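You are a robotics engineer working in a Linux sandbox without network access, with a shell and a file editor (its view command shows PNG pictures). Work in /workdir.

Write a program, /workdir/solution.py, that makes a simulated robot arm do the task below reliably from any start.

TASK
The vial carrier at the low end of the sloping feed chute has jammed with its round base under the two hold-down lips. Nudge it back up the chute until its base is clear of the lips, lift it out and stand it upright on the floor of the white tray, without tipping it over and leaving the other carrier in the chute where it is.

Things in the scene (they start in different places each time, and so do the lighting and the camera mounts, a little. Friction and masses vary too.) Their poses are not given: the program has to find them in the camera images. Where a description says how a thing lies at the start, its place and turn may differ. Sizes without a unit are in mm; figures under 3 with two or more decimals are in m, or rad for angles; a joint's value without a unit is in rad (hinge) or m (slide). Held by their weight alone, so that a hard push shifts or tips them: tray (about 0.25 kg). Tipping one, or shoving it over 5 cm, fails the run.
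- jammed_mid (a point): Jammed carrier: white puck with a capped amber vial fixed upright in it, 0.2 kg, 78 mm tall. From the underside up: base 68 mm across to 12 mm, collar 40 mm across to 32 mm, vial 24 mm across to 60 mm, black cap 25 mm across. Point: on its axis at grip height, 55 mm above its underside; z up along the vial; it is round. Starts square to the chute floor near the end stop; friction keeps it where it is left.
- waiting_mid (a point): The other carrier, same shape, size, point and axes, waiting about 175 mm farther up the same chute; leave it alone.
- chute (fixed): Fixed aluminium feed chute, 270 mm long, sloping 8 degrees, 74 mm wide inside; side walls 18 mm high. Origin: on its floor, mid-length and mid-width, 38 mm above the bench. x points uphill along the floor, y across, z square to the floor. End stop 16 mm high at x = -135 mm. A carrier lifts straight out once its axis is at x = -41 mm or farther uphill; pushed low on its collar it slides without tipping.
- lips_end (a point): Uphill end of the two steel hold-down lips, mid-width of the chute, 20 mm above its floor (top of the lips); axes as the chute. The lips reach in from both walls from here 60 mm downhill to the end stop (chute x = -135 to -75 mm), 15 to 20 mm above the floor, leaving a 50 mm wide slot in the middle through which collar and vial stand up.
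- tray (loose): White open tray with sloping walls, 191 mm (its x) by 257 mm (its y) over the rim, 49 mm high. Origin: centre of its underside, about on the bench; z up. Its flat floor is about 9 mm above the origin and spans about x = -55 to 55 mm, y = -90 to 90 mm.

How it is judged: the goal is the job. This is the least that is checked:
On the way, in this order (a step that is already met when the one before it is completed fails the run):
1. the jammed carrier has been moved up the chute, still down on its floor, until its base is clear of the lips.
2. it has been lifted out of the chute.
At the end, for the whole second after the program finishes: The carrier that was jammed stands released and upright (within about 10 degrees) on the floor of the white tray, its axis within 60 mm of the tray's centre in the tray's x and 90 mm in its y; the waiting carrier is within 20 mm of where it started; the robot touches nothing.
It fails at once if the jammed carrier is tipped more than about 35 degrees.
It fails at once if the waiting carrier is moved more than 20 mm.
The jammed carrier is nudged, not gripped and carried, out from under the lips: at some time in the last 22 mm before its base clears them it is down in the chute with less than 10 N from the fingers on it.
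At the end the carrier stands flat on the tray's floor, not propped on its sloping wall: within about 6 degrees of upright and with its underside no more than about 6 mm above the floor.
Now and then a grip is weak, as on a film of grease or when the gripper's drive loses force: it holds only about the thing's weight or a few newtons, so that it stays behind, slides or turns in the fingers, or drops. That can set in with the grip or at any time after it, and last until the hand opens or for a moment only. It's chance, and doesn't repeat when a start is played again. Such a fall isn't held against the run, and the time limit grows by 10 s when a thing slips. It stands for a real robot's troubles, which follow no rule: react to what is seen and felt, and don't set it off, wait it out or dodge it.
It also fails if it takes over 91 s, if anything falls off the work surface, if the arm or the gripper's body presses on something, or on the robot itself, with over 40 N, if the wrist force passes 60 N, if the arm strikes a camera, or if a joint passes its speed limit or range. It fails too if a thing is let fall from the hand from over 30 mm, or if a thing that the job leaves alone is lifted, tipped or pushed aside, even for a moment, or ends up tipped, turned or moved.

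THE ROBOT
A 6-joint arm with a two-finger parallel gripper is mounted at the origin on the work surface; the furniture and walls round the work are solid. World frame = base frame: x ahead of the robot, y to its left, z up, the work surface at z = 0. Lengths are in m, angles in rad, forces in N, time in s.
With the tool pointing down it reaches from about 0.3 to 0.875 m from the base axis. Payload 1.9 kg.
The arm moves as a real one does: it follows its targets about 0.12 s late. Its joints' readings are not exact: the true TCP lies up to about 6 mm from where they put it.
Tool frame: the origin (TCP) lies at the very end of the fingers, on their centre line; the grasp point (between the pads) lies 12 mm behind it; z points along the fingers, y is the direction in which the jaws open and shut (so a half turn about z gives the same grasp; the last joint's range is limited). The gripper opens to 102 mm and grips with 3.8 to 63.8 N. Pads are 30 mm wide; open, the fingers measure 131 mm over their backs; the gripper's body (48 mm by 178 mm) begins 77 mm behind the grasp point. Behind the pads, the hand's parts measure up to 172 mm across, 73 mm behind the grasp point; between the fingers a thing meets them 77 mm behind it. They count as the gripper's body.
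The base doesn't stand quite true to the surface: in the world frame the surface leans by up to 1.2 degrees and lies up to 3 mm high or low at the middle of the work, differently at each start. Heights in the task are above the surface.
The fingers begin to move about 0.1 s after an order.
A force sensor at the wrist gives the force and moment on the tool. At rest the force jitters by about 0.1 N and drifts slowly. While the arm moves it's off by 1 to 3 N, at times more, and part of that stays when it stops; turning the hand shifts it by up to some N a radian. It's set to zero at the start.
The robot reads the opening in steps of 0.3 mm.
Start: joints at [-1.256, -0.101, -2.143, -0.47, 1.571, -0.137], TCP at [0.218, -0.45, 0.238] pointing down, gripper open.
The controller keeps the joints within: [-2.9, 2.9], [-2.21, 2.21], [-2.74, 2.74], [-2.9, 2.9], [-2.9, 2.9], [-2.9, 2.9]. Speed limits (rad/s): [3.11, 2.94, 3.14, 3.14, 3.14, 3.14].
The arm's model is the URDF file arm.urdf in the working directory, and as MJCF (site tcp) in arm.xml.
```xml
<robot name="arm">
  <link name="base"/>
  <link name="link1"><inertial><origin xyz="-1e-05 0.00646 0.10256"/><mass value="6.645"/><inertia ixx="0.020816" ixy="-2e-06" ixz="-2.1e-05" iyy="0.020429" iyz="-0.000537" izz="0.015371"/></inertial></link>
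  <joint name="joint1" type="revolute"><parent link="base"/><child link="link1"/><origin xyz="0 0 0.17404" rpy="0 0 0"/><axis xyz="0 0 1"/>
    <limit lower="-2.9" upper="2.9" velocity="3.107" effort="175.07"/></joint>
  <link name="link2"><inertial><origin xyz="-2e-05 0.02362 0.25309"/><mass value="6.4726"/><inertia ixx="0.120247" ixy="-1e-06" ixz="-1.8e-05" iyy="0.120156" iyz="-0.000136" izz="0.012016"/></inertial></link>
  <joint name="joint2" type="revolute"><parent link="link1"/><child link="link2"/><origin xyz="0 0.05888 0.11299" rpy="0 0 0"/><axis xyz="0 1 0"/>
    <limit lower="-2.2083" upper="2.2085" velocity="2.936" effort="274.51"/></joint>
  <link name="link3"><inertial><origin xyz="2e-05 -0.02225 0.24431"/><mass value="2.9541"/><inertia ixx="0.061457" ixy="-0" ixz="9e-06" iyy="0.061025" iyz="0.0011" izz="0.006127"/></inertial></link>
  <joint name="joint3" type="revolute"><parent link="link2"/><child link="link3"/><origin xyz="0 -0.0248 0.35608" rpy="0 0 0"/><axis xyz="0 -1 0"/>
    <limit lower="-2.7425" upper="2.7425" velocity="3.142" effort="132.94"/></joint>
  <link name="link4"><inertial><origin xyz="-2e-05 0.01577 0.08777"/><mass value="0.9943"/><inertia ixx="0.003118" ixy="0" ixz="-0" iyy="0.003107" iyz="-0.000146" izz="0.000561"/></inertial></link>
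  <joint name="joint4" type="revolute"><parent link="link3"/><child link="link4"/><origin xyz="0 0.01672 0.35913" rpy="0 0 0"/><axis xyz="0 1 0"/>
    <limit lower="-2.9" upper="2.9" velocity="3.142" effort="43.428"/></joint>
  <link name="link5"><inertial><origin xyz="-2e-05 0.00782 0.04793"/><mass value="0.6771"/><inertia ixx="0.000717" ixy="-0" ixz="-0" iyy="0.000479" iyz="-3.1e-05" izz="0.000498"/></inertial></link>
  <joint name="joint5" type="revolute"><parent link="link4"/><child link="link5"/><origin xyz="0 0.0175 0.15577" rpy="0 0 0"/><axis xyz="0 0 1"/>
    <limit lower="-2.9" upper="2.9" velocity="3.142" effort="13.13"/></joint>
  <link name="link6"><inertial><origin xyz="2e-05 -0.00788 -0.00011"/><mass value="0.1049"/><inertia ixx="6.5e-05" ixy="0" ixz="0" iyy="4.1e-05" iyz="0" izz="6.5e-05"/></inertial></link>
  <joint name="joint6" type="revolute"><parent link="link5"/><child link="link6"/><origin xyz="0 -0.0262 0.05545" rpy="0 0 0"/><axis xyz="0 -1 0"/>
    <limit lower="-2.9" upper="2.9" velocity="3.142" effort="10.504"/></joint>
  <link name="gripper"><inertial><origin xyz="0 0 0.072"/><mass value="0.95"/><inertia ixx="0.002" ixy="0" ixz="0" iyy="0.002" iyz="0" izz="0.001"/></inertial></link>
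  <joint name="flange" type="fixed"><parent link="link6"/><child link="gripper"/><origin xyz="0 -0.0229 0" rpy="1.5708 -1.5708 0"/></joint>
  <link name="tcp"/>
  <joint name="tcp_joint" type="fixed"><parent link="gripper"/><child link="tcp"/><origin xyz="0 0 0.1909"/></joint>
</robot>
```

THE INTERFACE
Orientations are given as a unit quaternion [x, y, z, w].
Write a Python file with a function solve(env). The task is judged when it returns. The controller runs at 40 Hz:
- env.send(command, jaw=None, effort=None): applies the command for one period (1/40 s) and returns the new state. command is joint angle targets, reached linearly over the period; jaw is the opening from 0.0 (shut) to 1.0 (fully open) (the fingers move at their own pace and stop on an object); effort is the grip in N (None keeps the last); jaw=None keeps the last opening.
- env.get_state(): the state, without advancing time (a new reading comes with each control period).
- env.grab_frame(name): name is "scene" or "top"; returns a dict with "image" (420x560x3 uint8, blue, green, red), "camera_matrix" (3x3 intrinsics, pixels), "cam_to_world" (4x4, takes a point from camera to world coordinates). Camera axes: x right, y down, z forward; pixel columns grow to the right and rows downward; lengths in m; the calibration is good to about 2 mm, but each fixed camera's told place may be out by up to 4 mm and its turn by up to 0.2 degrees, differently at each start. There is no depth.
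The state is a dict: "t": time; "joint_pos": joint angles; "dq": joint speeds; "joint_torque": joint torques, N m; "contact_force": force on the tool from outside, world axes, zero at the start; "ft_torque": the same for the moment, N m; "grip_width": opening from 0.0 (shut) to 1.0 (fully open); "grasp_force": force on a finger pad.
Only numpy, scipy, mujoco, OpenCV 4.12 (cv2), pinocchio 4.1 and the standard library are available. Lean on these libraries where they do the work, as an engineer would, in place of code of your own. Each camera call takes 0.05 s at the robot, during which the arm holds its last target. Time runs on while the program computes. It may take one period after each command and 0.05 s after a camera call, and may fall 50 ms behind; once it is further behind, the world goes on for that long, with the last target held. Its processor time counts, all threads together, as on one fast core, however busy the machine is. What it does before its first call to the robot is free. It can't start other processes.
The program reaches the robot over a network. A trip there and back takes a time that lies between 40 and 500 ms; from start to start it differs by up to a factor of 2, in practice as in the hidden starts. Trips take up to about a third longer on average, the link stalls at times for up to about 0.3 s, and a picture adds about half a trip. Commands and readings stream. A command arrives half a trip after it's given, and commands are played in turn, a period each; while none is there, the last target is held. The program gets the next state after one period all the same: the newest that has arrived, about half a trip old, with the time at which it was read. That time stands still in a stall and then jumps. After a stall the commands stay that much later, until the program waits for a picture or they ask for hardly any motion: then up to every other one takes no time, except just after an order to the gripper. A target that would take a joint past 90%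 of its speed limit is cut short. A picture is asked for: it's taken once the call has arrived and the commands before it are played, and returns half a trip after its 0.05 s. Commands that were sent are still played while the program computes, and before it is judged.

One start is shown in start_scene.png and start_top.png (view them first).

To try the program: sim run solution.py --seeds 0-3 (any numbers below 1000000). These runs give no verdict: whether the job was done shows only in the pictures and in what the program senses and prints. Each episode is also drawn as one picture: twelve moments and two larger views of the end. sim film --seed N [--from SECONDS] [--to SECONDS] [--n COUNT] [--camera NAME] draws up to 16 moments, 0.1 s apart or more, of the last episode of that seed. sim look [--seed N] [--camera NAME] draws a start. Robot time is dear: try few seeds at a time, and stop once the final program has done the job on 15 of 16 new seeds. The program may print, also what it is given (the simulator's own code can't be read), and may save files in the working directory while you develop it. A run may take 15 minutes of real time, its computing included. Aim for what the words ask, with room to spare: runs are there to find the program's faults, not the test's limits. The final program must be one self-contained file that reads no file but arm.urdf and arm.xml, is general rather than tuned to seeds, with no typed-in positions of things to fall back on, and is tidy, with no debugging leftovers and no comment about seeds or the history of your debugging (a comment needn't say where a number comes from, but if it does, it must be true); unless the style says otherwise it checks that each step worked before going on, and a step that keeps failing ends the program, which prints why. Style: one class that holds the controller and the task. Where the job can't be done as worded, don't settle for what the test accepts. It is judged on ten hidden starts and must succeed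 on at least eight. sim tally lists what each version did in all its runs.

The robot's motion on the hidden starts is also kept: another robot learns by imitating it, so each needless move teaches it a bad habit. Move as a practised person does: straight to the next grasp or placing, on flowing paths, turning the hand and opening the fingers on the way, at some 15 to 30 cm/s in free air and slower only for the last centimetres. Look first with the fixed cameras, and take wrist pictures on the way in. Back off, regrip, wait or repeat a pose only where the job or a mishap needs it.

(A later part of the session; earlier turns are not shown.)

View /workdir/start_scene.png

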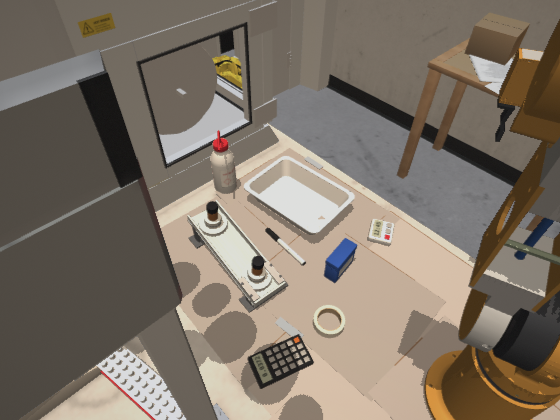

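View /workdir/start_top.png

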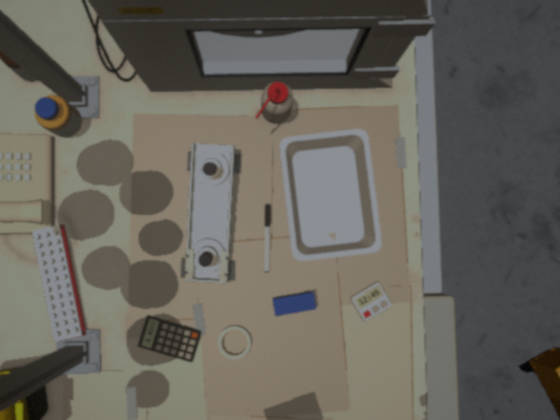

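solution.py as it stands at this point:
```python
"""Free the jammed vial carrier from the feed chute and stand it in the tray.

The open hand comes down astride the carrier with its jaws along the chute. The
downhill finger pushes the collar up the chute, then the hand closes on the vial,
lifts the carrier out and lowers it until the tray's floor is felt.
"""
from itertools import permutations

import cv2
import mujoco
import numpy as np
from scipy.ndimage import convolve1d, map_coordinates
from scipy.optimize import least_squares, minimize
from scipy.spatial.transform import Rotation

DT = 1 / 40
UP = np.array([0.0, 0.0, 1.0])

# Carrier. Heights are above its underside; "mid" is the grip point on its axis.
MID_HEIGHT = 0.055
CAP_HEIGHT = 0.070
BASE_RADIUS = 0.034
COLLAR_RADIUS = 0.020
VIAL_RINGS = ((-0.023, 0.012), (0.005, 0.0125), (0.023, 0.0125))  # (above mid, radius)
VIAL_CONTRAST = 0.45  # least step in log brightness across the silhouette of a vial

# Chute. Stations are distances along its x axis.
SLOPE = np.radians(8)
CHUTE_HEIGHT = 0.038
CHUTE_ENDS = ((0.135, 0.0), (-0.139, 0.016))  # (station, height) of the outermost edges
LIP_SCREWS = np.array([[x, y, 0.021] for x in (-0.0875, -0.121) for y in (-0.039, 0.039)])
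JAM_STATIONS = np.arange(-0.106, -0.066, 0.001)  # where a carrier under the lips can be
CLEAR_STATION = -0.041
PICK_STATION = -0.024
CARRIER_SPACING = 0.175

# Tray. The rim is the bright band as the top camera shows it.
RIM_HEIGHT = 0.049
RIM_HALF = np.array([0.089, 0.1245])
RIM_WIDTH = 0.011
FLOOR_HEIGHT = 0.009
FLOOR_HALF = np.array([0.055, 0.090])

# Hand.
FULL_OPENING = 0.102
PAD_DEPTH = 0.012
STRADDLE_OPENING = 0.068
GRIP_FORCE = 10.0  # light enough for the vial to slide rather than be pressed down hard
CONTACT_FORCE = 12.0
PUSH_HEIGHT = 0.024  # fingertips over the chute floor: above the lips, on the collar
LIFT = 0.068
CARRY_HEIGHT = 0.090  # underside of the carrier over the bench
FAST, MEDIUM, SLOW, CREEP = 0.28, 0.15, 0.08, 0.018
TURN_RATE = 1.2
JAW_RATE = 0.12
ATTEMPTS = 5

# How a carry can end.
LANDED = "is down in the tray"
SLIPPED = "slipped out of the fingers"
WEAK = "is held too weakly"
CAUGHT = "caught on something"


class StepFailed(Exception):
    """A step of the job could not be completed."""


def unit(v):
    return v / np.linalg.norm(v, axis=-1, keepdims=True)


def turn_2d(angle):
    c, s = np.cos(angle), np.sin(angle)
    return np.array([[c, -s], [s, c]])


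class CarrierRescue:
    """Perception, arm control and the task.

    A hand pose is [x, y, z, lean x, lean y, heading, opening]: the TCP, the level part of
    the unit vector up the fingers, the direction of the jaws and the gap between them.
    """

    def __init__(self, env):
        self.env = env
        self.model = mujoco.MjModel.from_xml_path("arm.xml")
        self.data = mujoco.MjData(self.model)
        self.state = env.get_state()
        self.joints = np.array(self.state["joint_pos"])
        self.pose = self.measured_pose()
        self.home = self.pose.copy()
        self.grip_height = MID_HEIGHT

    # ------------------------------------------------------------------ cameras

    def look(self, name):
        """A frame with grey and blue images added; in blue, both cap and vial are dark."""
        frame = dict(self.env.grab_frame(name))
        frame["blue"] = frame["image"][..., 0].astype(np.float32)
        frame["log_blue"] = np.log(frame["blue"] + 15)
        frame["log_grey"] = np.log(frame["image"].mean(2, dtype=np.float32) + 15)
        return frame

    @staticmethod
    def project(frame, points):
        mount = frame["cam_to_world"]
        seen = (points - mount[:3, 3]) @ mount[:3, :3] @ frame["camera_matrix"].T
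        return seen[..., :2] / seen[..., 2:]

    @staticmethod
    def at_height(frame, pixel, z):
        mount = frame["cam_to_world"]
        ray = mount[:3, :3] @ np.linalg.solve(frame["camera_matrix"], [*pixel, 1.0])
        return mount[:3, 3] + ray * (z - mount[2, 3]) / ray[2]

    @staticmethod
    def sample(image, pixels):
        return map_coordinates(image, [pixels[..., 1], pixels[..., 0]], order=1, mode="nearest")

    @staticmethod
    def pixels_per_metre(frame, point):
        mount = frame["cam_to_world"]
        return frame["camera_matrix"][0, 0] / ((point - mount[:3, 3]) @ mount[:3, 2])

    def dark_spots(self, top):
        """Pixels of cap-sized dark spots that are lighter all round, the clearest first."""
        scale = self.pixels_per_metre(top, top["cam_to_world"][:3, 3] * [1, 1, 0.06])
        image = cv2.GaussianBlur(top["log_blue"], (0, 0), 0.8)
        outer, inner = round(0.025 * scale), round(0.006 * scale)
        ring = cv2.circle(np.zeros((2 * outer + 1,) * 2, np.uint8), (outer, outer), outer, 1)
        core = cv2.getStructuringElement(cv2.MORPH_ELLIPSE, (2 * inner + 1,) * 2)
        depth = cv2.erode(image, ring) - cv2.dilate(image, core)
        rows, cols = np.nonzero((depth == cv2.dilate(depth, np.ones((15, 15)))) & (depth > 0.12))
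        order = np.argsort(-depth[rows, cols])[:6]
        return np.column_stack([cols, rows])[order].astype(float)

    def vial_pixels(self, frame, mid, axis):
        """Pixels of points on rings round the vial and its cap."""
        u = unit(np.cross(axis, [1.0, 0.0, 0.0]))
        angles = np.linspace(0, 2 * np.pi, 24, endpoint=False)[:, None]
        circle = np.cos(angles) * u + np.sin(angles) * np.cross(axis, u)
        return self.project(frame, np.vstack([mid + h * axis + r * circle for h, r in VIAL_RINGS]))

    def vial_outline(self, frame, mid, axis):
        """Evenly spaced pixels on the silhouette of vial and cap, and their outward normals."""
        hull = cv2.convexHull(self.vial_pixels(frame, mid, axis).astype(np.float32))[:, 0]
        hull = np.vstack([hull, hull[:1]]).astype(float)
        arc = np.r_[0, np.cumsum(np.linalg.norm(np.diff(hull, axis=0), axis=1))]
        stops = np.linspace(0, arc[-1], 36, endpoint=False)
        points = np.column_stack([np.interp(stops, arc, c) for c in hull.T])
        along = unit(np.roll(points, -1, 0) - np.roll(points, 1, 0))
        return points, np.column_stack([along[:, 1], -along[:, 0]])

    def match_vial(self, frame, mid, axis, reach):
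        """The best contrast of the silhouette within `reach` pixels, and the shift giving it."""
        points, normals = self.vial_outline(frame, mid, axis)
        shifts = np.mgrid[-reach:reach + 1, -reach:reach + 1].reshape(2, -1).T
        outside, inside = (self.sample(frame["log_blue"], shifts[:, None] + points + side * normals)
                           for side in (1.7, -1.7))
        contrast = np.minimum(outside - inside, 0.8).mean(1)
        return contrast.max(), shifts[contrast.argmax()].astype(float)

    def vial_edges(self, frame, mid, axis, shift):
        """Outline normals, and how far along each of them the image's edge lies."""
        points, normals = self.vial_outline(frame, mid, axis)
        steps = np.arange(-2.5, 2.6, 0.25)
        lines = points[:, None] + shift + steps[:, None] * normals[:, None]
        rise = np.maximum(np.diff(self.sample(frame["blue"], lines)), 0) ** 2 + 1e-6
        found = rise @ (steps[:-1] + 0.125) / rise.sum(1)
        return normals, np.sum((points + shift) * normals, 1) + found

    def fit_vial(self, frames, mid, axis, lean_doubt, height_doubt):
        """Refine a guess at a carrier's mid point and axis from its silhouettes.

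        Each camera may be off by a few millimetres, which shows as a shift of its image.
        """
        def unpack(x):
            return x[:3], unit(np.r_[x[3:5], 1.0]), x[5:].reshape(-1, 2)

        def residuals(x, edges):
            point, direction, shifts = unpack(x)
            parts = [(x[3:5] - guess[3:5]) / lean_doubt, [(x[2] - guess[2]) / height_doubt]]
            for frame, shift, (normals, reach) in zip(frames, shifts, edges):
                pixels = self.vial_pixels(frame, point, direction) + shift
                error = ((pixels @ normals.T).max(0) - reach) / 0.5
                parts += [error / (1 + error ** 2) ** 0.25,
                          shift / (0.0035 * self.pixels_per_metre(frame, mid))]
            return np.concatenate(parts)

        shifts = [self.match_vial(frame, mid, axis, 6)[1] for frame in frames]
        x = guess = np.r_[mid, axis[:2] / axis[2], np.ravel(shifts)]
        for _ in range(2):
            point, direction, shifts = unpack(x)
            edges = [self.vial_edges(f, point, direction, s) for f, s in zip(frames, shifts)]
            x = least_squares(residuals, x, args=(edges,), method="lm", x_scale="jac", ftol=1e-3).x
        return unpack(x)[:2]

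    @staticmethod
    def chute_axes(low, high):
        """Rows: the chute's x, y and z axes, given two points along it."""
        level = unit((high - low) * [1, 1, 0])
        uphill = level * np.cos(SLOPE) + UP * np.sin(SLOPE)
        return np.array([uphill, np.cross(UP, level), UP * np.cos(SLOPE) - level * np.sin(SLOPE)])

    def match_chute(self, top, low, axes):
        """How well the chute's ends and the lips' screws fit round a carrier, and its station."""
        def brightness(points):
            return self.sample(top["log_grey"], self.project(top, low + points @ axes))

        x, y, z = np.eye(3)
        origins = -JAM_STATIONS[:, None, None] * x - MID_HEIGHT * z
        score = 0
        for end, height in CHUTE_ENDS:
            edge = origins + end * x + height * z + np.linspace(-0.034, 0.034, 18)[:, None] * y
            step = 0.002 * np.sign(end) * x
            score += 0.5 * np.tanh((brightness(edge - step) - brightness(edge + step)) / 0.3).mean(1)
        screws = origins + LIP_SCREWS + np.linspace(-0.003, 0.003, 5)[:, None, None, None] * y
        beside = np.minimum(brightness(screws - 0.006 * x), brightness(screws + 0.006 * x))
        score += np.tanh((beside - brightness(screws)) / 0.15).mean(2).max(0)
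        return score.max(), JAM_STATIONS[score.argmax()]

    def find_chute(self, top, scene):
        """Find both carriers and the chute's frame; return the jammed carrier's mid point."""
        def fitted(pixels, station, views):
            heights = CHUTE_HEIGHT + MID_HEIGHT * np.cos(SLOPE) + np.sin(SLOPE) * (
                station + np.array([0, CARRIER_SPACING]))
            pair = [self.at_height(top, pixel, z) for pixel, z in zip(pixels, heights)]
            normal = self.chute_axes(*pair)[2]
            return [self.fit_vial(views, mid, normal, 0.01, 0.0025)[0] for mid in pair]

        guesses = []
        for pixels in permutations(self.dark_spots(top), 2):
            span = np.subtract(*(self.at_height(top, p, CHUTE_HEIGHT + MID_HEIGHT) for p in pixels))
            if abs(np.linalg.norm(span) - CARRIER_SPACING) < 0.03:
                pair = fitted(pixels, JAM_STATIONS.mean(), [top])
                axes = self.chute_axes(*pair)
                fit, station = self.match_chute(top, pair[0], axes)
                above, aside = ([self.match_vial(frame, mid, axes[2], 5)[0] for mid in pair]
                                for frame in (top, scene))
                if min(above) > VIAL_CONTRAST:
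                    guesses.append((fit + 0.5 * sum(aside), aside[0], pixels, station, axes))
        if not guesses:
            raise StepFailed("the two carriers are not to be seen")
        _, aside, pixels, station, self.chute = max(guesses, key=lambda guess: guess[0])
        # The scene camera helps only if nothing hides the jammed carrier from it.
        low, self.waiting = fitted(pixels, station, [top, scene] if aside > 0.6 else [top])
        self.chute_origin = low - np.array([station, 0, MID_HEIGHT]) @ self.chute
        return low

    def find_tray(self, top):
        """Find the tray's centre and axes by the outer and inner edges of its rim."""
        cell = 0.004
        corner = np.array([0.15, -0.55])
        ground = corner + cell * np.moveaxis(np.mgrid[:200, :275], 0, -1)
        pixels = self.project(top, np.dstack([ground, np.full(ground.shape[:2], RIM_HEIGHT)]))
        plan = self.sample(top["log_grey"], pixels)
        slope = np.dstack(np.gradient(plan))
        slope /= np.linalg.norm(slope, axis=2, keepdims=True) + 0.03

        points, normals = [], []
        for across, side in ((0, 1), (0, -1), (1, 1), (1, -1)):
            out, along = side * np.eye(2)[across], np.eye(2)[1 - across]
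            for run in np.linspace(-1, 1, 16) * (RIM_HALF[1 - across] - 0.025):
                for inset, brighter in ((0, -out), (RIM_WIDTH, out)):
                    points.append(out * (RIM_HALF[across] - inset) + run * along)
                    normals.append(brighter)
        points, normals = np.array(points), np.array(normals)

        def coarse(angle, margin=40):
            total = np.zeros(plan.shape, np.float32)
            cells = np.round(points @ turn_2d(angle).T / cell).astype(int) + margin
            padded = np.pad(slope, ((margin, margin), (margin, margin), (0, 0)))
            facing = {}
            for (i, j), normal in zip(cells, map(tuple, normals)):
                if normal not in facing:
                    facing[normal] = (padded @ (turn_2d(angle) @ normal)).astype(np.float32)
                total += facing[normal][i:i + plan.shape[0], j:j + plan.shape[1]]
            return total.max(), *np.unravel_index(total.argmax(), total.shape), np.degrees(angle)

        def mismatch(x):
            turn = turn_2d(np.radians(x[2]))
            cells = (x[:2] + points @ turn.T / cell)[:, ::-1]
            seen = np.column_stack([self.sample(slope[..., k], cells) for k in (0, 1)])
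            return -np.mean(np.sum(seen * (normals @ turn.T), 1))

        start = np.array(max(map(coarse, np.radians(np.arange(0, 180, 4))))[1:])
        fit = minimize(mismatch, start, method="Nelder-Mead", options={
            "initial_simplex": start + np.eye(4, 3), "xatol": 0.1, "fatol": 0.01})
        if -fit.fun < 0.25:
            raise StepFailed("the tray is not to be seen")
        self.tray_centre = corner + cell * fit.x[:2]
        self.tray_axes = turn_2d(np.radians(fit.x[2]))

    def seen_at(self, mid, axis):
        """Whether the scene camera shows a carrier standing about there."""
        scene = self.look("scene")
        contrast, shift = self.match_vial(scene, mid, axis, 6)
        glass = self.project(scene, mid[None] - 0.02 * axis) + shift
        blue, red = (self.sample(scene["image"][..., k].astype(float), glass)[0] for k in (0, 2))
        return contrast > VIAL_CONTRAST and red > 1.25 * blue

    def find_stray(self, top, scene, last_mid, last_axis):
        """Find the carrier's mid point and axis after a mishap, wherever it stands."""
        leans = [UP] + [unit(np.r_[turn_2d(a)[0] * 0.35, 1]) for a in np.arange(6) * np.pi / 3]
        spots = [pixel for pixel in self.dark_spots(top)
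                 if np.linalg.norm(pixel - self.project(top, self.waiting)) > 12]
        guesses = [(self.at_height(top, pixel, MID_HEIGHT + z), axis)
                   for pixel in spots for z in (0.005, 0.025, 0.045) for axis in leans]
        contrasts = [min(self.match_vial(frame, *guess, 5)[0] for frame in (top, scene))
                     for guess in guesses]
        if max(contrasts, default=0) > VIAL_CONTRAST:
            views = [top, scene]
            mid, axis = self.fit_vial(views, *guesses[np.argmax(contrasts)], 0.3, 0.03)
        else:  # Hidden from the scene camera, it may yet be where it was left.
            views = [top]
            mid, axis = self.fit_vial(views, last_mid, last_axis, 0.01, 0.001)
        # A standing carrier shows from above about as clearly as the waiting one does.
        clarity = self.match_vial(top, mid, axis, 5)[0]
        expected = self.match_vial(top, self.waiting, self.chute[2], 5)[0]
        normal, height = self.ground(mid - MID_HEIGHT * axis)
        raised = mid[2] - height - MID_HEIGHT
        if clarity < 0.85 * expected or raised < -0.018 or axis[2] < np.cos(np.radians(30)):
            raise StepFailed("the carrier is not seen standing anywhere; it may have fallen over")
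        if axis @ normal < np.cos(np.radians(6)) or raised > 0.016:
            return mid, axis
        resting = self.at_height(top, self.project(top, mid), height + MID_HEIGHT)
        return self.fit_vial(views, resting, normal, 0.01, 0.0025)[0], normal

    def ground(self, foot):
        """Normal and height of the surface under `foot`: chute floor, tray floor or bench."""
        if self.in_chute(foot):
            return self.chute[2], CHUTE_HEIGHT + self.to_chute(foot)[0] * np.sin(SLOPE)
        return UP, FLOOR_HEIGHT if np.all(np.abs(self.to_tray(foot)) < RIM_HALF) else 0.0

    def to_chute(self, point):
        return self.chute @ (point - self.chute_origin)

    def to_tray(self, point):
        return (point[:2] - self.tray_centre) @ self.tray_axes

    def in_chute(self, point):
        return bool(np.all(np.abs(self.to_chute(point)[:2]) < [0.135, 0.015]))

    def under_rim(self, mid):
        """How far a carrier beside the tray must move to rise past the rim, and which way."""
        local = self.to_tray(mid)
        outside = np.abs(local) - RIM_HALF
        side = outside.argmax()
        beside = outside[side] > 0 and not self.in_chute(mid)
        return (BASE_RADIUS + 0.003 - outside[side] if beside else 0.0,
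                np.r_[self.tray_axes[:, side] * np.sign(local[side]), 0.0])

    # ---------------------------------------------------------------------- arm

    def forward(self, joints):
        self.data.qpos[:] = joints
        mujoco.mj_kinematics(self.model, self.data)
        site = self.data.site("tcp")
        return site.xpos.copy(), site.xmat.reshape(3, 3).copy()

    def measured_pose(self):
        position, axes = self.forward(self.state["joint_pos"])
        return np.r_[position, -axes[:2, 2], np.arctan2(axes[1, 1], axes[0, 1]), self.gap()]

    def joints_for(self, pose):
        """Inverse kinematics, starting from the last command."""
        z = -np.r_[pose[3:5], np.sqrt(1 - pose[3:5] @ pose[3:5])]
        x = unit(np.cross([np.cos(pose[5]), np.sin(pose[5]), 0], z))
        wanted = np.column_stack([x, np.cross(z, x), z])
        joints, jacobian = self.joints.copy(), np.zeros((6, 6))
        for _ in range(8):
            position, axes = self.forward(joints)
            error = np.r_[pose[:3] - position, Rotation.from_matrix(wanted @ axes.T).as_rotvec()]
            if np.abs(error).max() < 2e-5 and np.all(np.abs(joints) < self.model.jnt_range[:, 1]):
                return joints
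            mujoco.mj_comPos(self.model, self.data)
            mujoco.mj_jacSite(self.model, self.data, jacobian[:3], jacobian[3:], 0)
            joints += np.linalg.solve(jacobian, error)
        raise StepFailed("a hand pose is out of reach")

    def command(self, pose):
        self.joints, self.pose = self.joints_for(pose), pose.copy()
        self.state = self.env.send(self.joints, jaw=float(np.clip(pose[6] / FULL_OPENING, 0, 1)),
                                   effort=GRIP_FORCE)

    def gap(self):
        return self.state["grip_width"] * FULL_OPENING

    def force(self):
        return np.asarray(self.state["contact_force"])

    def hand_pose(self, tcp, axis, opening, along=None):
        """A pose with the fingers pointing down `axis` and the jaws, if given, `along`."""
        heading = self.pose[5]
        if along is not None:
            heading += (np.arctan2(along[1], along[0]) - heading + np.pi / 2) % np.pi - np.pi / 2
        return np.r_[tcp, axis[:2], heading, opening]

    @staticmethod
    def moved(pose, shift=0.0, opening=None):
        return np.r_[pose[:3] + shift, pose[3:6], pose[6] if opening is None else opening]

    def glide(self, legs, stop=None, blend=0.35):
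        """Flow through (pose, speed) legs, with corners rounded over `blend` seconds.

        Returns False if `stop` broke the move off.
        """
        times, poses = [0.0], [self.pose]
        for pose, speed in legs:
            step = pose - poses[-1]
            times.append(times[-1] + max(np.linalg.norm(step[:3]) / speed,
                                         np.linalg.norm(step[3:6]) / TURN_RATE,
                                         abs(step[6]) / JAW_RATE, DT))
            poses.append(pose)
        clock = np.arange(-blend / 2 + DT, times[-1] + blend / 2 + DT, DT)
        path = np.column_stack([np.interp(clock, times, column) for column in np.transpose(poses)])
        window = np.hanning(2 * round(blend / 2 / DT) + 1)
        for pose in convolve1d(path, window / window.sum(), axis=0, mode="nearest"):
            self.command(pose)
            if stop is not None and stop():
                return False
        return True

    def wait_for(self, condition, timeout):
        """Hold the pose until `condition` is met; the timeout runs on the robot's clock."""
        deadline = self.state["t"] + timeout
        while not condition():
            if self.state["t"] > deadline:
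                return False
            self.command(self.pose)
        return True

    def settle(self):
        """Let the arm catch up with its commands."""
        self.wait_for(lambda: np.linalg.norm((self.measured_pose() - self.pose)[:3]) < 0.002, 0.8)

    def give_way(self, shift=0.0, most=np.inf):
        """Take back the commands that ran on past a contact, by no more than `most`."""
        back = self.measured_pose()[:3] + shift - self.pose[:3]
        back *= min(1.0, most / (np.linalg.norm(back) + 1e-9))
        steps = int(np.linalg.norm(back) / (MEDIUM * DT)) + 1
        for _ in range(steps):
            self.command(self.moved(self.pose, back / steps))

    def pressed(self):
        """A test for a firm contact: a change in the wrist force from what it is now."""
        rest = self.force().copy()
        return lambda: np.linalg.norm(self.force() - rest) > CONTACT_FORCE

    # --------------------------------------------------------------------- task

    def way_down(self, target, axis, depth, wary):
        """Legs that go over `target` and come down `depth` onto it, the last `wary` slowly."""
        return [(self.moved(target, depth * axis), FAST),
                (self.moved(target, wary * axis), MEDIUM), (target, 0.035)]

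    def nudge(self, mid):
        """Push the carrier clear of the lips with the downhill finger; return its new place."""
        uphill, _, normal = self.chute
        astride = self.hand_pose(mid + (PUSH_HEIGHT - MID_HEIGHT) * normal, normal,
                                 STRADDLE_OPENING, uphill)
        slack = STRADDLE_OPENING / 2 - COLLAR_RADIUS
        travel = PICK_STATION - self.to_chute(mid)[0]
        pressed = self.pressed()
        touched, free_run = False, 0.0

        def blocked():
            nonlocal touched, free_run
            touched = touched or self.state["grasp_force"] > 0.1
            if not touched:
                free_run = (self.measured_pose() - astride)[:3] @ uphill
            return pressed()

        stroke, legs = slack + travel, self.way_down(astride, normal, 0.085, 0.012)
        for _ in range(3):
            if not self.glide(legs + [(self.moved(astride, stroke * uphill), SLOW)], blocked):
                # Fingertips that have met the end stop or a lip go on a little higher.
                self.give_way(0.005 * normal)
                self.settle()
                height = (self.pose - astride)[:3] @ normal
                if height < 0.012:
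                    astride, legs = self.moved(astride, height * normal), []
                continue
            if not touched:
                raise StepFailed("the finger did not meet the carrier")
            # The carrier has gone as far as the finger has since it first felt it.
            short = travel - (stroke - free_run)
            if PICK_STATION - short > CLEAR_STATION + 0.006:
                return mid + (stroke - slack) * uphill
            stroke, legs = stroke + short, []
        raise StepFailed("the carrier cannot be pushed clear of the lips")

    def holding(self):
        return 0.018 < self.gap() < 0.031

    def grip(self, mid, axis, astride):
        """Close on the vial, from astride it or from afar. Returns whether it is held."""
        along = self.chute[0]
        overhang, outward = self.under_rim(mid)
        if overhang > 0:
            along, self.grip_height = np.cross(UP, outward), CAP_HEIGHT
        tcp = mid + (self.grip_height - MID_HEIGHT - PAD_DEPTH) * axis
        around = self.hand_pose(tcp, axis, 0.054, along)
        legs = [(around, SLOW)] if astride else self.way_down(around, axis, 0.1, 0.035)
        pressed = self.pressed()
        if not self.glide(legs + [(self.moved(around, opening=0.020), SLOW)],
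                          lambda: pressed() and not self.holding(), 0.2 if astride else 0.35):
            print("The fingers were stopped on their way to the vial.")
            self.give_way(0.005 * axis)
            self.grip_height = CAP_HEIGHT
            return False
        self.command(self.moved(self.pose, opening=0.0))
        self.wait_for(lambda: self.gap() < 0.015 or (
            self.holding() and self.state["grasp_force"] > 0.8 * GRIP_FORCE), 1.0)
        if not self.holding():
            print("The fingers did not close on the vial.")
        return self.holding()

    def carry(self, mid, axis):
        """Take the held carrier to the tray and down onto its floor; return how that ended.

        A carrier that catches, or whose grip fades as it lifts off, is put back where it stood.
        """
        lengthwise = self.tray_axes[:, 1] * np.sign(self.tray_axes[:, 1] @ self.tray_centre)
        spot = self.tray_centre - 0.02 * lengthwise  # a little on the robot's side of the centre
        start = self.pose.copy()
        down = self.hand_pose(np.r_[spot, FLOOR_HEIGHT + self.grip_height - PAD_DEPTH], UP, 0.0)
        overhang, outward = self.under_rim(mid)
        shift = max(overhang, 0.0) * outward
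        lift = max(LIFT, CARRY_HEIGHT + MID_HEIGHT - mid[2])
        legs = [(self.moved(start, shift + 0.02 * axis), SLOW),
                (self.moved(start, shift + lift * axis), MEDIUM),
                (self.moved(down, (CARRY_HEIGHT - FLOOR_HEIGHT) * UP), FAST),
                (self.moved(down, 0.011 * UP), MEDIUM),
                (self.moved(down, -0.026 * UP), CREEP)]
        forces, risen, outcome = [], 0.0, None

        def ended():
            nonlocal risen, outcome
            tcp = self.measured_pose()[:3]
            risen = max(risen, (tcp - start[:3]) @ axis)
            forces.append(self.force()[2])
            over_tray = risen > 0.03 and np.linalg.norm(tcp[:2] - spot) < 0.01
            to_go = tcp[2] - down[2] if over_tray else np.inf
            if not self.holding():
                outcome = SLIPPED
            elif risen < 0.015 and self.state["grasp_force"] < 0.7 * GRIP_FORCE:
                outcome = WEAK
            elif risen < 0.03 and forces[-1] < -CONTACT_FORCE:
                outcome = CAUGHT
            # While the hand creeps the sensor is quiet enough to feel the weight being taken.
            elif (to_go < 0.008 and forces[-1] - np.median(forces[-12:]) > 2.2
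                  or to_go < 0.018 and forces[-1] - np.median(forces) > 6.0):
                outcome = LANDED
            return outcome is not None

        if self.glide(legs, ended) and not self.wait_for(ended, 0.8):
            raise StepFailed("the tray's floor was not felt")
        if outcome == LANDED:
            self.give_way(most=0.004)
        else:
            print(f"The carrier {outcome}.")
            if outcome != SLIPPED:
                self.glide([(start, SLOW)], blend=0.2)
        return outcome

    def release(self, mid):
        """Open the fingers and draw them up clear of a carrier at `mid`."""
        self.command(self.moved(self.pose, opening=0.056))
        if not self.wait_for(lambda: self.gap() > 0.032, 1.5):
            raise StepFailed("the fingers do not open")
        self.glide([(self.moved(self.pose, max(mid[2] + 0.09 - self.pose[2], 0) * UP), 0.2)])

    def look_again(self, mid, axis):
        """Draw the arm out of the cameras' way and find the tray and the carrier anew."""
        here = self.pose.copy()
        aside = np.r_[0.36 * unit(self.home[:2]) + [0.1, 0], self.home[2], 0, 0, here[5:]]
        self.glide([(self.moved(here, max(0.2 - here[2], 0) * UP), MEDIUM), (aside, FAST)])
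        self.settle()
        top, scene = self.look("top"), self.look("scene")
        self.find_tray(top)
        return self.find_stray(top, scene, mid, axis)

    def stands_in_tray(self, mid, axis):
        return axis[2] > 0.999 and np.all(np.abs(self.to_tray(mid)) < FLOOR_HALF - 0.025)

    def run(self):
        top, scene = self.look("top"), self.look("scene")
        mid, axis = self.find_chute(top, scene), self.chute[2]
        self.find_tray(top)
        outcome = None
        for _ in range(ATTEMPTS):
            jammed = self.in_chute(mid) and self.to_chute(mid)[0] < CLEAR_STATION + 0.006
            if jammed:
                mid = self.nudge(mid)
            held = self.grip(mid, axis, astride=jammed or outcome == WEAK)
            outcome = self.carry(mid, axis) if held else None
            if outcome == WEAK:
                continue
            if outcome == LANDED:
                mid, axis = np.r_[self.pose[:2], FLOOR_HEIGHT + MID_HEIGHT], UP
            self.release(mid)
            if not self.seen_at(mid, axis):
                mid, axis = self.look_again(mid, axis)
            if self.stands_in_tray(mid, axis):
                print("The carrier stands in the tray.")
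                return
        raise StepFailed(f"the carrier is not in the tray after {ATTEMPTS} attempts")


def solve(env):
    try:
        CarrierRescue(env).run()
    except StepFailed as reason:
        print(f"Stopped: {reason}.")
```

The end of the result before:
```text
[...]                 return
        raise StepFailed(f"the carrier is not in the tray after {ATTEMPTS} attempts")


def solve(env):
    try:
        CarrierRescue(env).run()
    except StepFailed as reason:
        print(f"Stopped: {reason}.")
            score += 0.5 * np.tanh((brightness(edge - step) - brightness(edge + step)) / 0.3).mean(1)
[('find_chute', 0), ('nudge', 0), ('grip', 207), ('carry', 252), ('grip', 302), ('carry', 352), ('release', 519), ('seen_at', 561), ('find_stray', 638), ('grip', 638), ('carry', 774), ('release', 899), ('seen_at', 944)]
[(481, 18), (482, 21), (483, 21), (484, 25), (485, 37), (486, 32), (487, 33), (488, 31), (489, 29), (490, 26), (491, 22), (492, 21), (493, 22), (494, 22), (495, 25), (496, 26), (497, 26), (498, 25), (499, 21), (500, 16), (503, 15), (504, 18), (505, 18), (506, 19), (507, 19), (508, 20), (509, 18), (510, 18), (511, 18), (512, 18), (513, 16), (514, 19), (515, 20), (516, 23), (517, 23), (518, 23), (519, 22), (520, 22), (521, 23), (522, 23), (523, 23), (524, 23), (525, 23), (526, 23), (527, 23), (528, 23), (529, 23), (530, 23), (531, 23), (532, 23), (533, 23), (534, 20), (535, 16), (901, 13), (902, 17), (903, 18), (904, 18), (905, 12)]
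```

```bash
cd /workdir; python3 - <<'E'
s=open('solution.py').read()
s=s.replace("""            score += 0.5 * np.tanh((brightness(edge - step) - brightness(edge + step)) / 0.3).mean(1)
""","""            drop = brightness(edge - step) - brightness(edge + step)
            score += 0.5 * np.tanh(drop / 0.3).mean(1)
""")
open('solution.py','w').write(s)
E
sim run solution.py --seeds 100-107; cat > mo.py <<'E'
import sys,glob,cv2,numpy as np,os
T=[]
for k in range(int(sys.argv[1]),int(sys.argv[2])+1):
    f=max(glob.glob(f'pics/film_*_{k}.png'),key=os.path.getmtime); im=cv2.imread(f)[675:]
    t=np.hstack([im[60:340,90:500],im[120:400,720:1080]]); cv2.putText(t,str(k),(5,22),0,.8,(0,0,255),2); T.append(t)
cv2.imwrite('z.png',np.vstack([np.hstack(T[i:i+2]) for i in range(0,len(T),2)]))
E
python3 mo.py 100 107
```

View /workdir/z.png

```text
seed 100: ran (11.64 s, 0.26 s of it while the program computed)
  peaks (forces smoothed over 0.04 s; joint_speed as a share of its limit): {'wrist_N': 18.87, 'joint_speed': 0.36}
  printed:
    The carrier stands in the tray.
seed 101: ran (13.47 s, 0.3 s of it while the program computed)
  peaks (forces smoothed over 0.04 s; joint_speed as a share of its limit): {'wrist_N': 21.06, 'joint_speed': 0.3}
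  printed:
    The carrier stands in the tray.
seed 102: ran (11.51 s, 0.28 s of it while the program computed)
  peaks (forces smoothed over 0.04 s; joint_speed as a share of its limit): {'wrist_N': 18.71, 'joint_speed': 0.32}
  printed:
    The carrier stands in the tray.
seed 103: ran (13.37 s, 0.2 s of it while the program computed)
  peaks (forces smoothed over 0.04 s; joint_speed as a share of its limit): {'wrist_N': 18.49, 'joint_speed': 0.25}
  printed:
    The carrier stands in the tray.
seed 104: ran (10.78 s, 0.25 s of it while the program computed)
  peaks (forces smoothed over 0.04 s; joint_speed as a share of its limit): {'wrist_N': 17.92, 'joint_speed': 0.33}
  printed:
    The carrier stands in the tray.
seed 105: ran (11.35 s, 0.17 s of it while the program computed)
  peaks (forces smoothed over 0.04 s; joint_speed as a share of its limit): {'wrist_N': 18.83, 'joint_speed': 0.3}
  printed:
    The carrier stands in the tray.
seed 106: ran (14.6 s, 0.23 s of it while the program computed)
  peaks (forces smoothed over 0.04 s; joint_speed as a share of its limit): {'wrist_N': 26.9, 'joint_speed': 0.3}
  printed:
    The carrier stands in the tray.
seed 107: ran (12.12 s, 0.27 s of it while the program computed)
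  peaks (forces smoothed over 0.04 s; joint_speed as a share of its limit): {'wrist_N': 19.62, 'joint_speed': 0.25}
  printed:
    The carrier stands in the tray.
seed 100 drawn, picture: /workdir/pics/film_43_100.png
seed 101 drawn, picture: /workdir/pics/film_43_101.png
seed 102 drawn, picture: /workdir/pics/film_43_102.png
seed 103 drawn, picture: /workdir/pics/film_43_103.png
seed 104 drawn, picture: /workdir/pics/film_43_104.png
seed 105 drawn, picture: /workdir/pics/film_43_105.png
seed 106 drawn, picture: /workdir/pics/film_43_106.png
seed 107 drawn, picture: /workdir/pics/film_43_107.png
8 run
```

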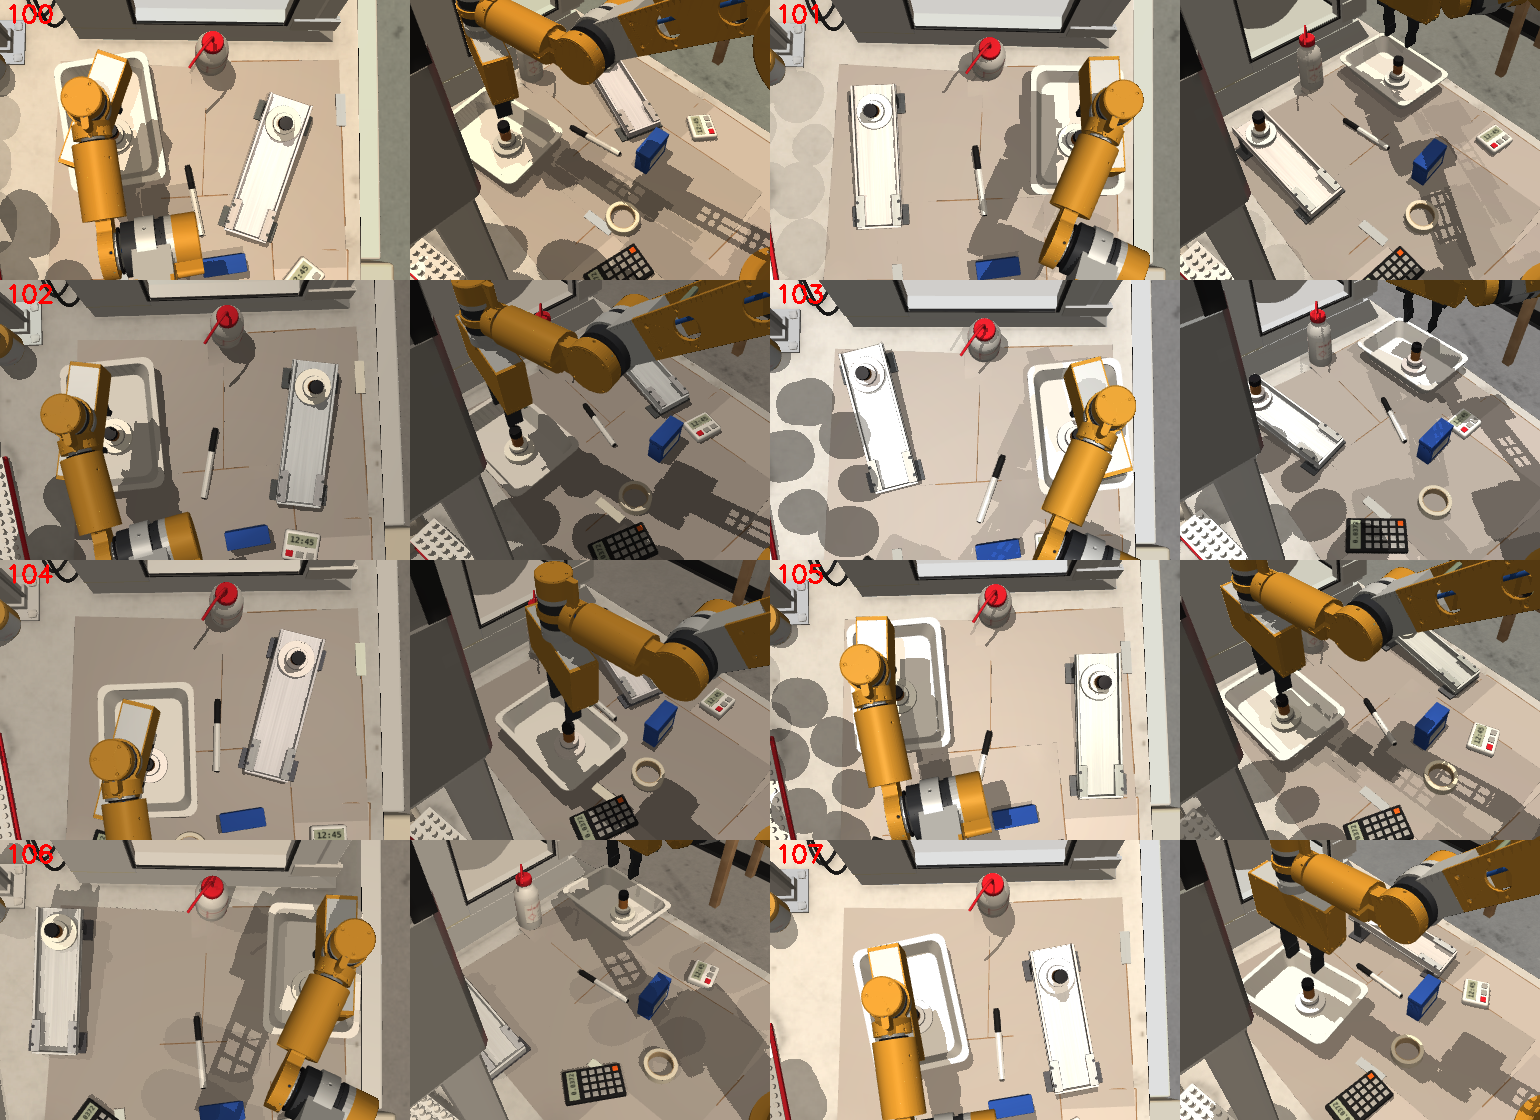

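```bash
cd /workdir; sim run solution.py --seeds 108-115 | grep -v drawn; python3 mo.py 108 115; sim film --seed 101 --from 3.9 --to 7.2 --n 12; sim tally | tail -8
```

View /workdir/z.png

```text
seed 108: ran (11.28 s, 0.33 s of it while the program computed)
  peaks (forces smoothed over 0.04 s; joint_speed as a share of its limit): {'wrist_N': 22.24, 'joint_speed': 0.33}
  printed:
    The carrier stands in the tray.
seed 109: ran (12.4 s, 0.26 s of it while the program computed)
  peaks (forces smoothed over 0.04 s; joint_speed as a share of its limit): {'wrist_N': 23.05, 'joint_speed': 0.33}
  printed:
    The carrier stands in the tray.
seed 110: ran (11.77 s, 0.32 s of it while the program computed)
  peaks (forces smoothed over 0.04 s; joint_speed as a share of its limit): {'wrist_N': 10.69, 'joint_speed': 0.32}
  printed:
    The carrier stands in the tray.
seed 111: ran (11.82 s, 0.25 s of it while the program computed)
  peaks (forces smoothed over 0.04 s; joint_speed as a share of its limit): {'wrist_N': 19.2, 'joint_speed': 0.26}
  printed:
    The carrier stands in the tray.
seed 112: ran (11.97 s, 0.26 s of it while the program computed)
  peaks (forces smoothed over 0.04 s; joint_speed as a share of its limit): {'wrist_N': 20.33, 'joint_speed': 0.35}
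  printed:
    The carrier stands in the tray.
seed 113: ran (11.39 s, 0.31 s of it while the program computed)
  peaks (forces smoothed over 0.04 s; joint_speed as a share of its limit): {'wrist_N': 22.12, 'joint_speed': 0.27}
  printed:
    The carrier stands in the tray.
seed 114: ran (12.15 s, 0.34 s of it while the program computed)
  peaks (forces smoothed over 0.04 s; joint_speed as a share of its limit): {'wrist_N': 18.83, 'joint_speed': 0.27}
  printed:
    The carrier stands in the tray.
seed 115: ran (11.8 s, 0.18 s of it while the program computed)
  peaks (forces smoothed over 0.04 s; joint_speed as a share of its limit): {'wrist_N': 20.02, 'joint_speed': 0.29}
  printed:
    The carrier stands in the tray.
8 run
picture: /workdir/pics/part_2_101.png
version 7, dev.py: 1 runs, on seeds 15; peak wrist force 22 N, highest fall 0 mm, largest shift of a thing to be left alone 0 mm
version 8, dev.py: 2 runs, on seeds 16-17; peak wrist force 5 N, highest fall 28 mm, largest shift of a thing to be left alone 0 mm
version 9, dev.py: 2 runs, on seeds 18-19; peak wrist force 5 N, highest fall 32 mm, largest shift of a thing to be left alone 12 mm
version 10, dev.py: 1 runs, on seeds 18; peak wrist force 28 N, highest fall 0 mm, largest shift of a thing to be left alone 0 mm
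version 11, dev.py: 1 runs, on seeds 15; peak wrist force 22 N, highest fall 0 mm, largest shift of a thing to be left alone 0 mm
version 12, dev.py: 1 runs, on seeds 15; peak wrist force 61 N, highest fall 26 mm, largest shift of a thing to be left alone 105 mm
version 13, dev.py: 1 runs, on seeds 18; peak wrist force 33 N, highest fall 0 mm, largest shift of a thing to be left alone 9 mm
version 14, solution.py as it stands: 16 runs, on seeds 100-115; peak wrist force 27 N, highest fall 0 mm, largest shift of a thing to be left alone 0 mm
```

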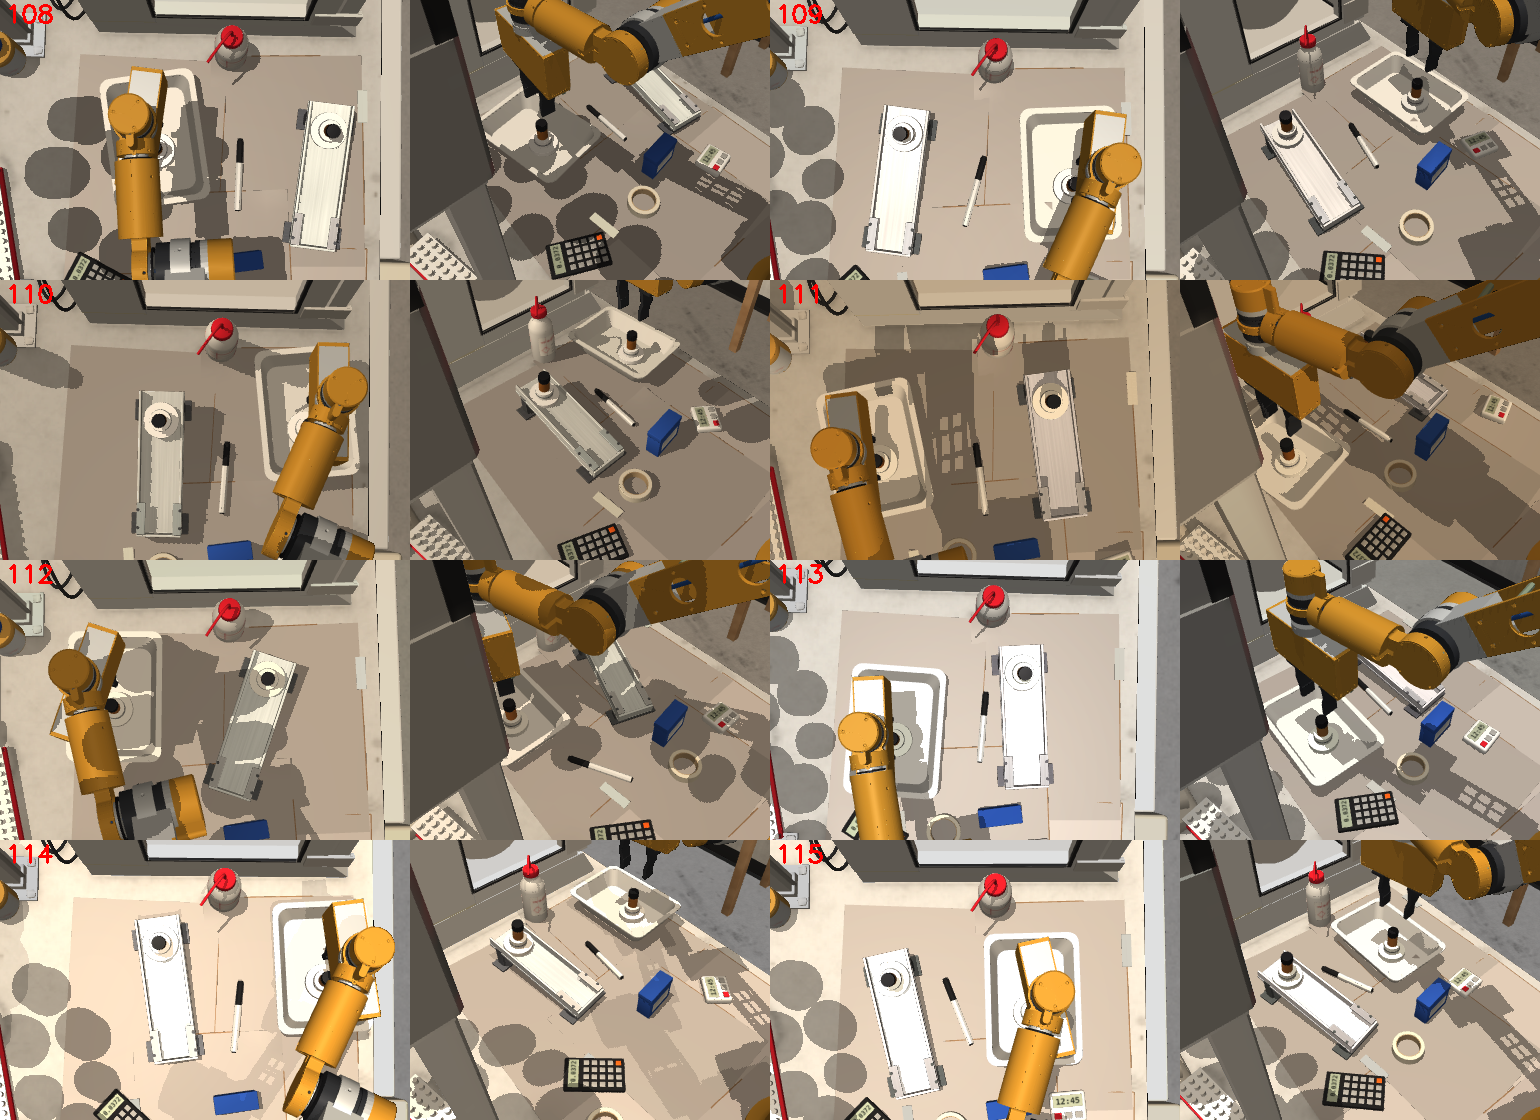

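View /workdir/pics/part_2_101.png

```bash
cd /workdir; sim tally; grep -nE "print|dbg|seed" solution.py
```

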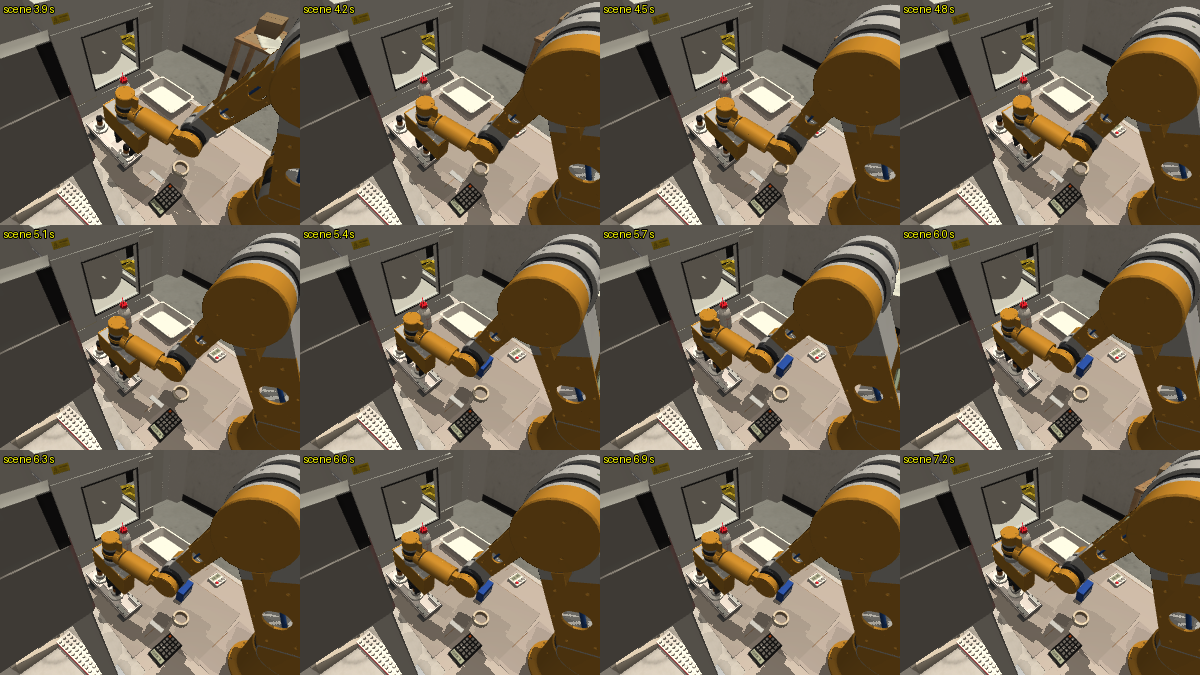

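```text
versions 1-2: 13 runs
version 3, dev.py: 3 runs, on seeds 3-5; peak wrist force 29 N, highest fall 0 mm, largest shift of a thing to be left alone 0 mm
version 4, dev.py: 6 runs, on seeds 6-11; peak wrist force 23 N, highest fall 0 mm, largest shift of a thing to be left alone 0 mm
version 5, dev.py: 2 runs, on seeds 12-13; peak wrist force 22 N, highest fall 0 mm, largest shift of a thing to be left alone 0 mm
version 6, dev.py: 2 runs, on seeds 14-15; peak wrist force 22 N, highest fall 56 mm, largest shift of a thing to be left alone 59 mm
version 7, dev.py: 1 runs, on seeds 15; peak wrist force 22 N, highest fall 0 mm, largest shift of a thing to be left alone 0 mm
version 8, dev.py: 2 runs, on seeds 16-17; peak wrist force 5 N, highest fall 28 mm, largest shift of a thing to be left alone 0 mm
version 9, dev.py: 2 runs, on seeds 18-19; peak wrist force 5 N, highest fall 32 mm, largest shift of a thing to be left alone 12 mm
version 10, dev.py: 1 runs, on seeds 18; peak wrist force 28 N, highest fall 0 mm, largest shift of a thing to be left alone 0 mm
version 11, dev.py: 1 runs, on seeds 15; peak wrist force 22 N, highest fall 0 mm, largest shift of a thing to be left alone 0 mm
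version 12, dev.py: 1 runs, on seeds 15; peak wrist force 61 N, highest fall 26 mm, largest shift of a thing to be left alone 105 mm
version 13, dev.py: 1 runs, on seeds 18; peak wrist force 33 N, highest fall 0 mm, largest shift of a thing to be left alone 9 mm
version 14, solution.py as it stands: 16 runs, on seeds 100-115; peak wrist force 27 N, highest fall 0 mm, largest shift of a thing to be left alone 0 mm
510:            print("The fingers were stopped on their way to the vial.")
518:            print("The fingers did not close on the vial.")
564:            print(f"The carrier {outcome}.")
608:                print("The carrier stands in the tray.")
617:        print(f"Stopped: {reason}.")
```

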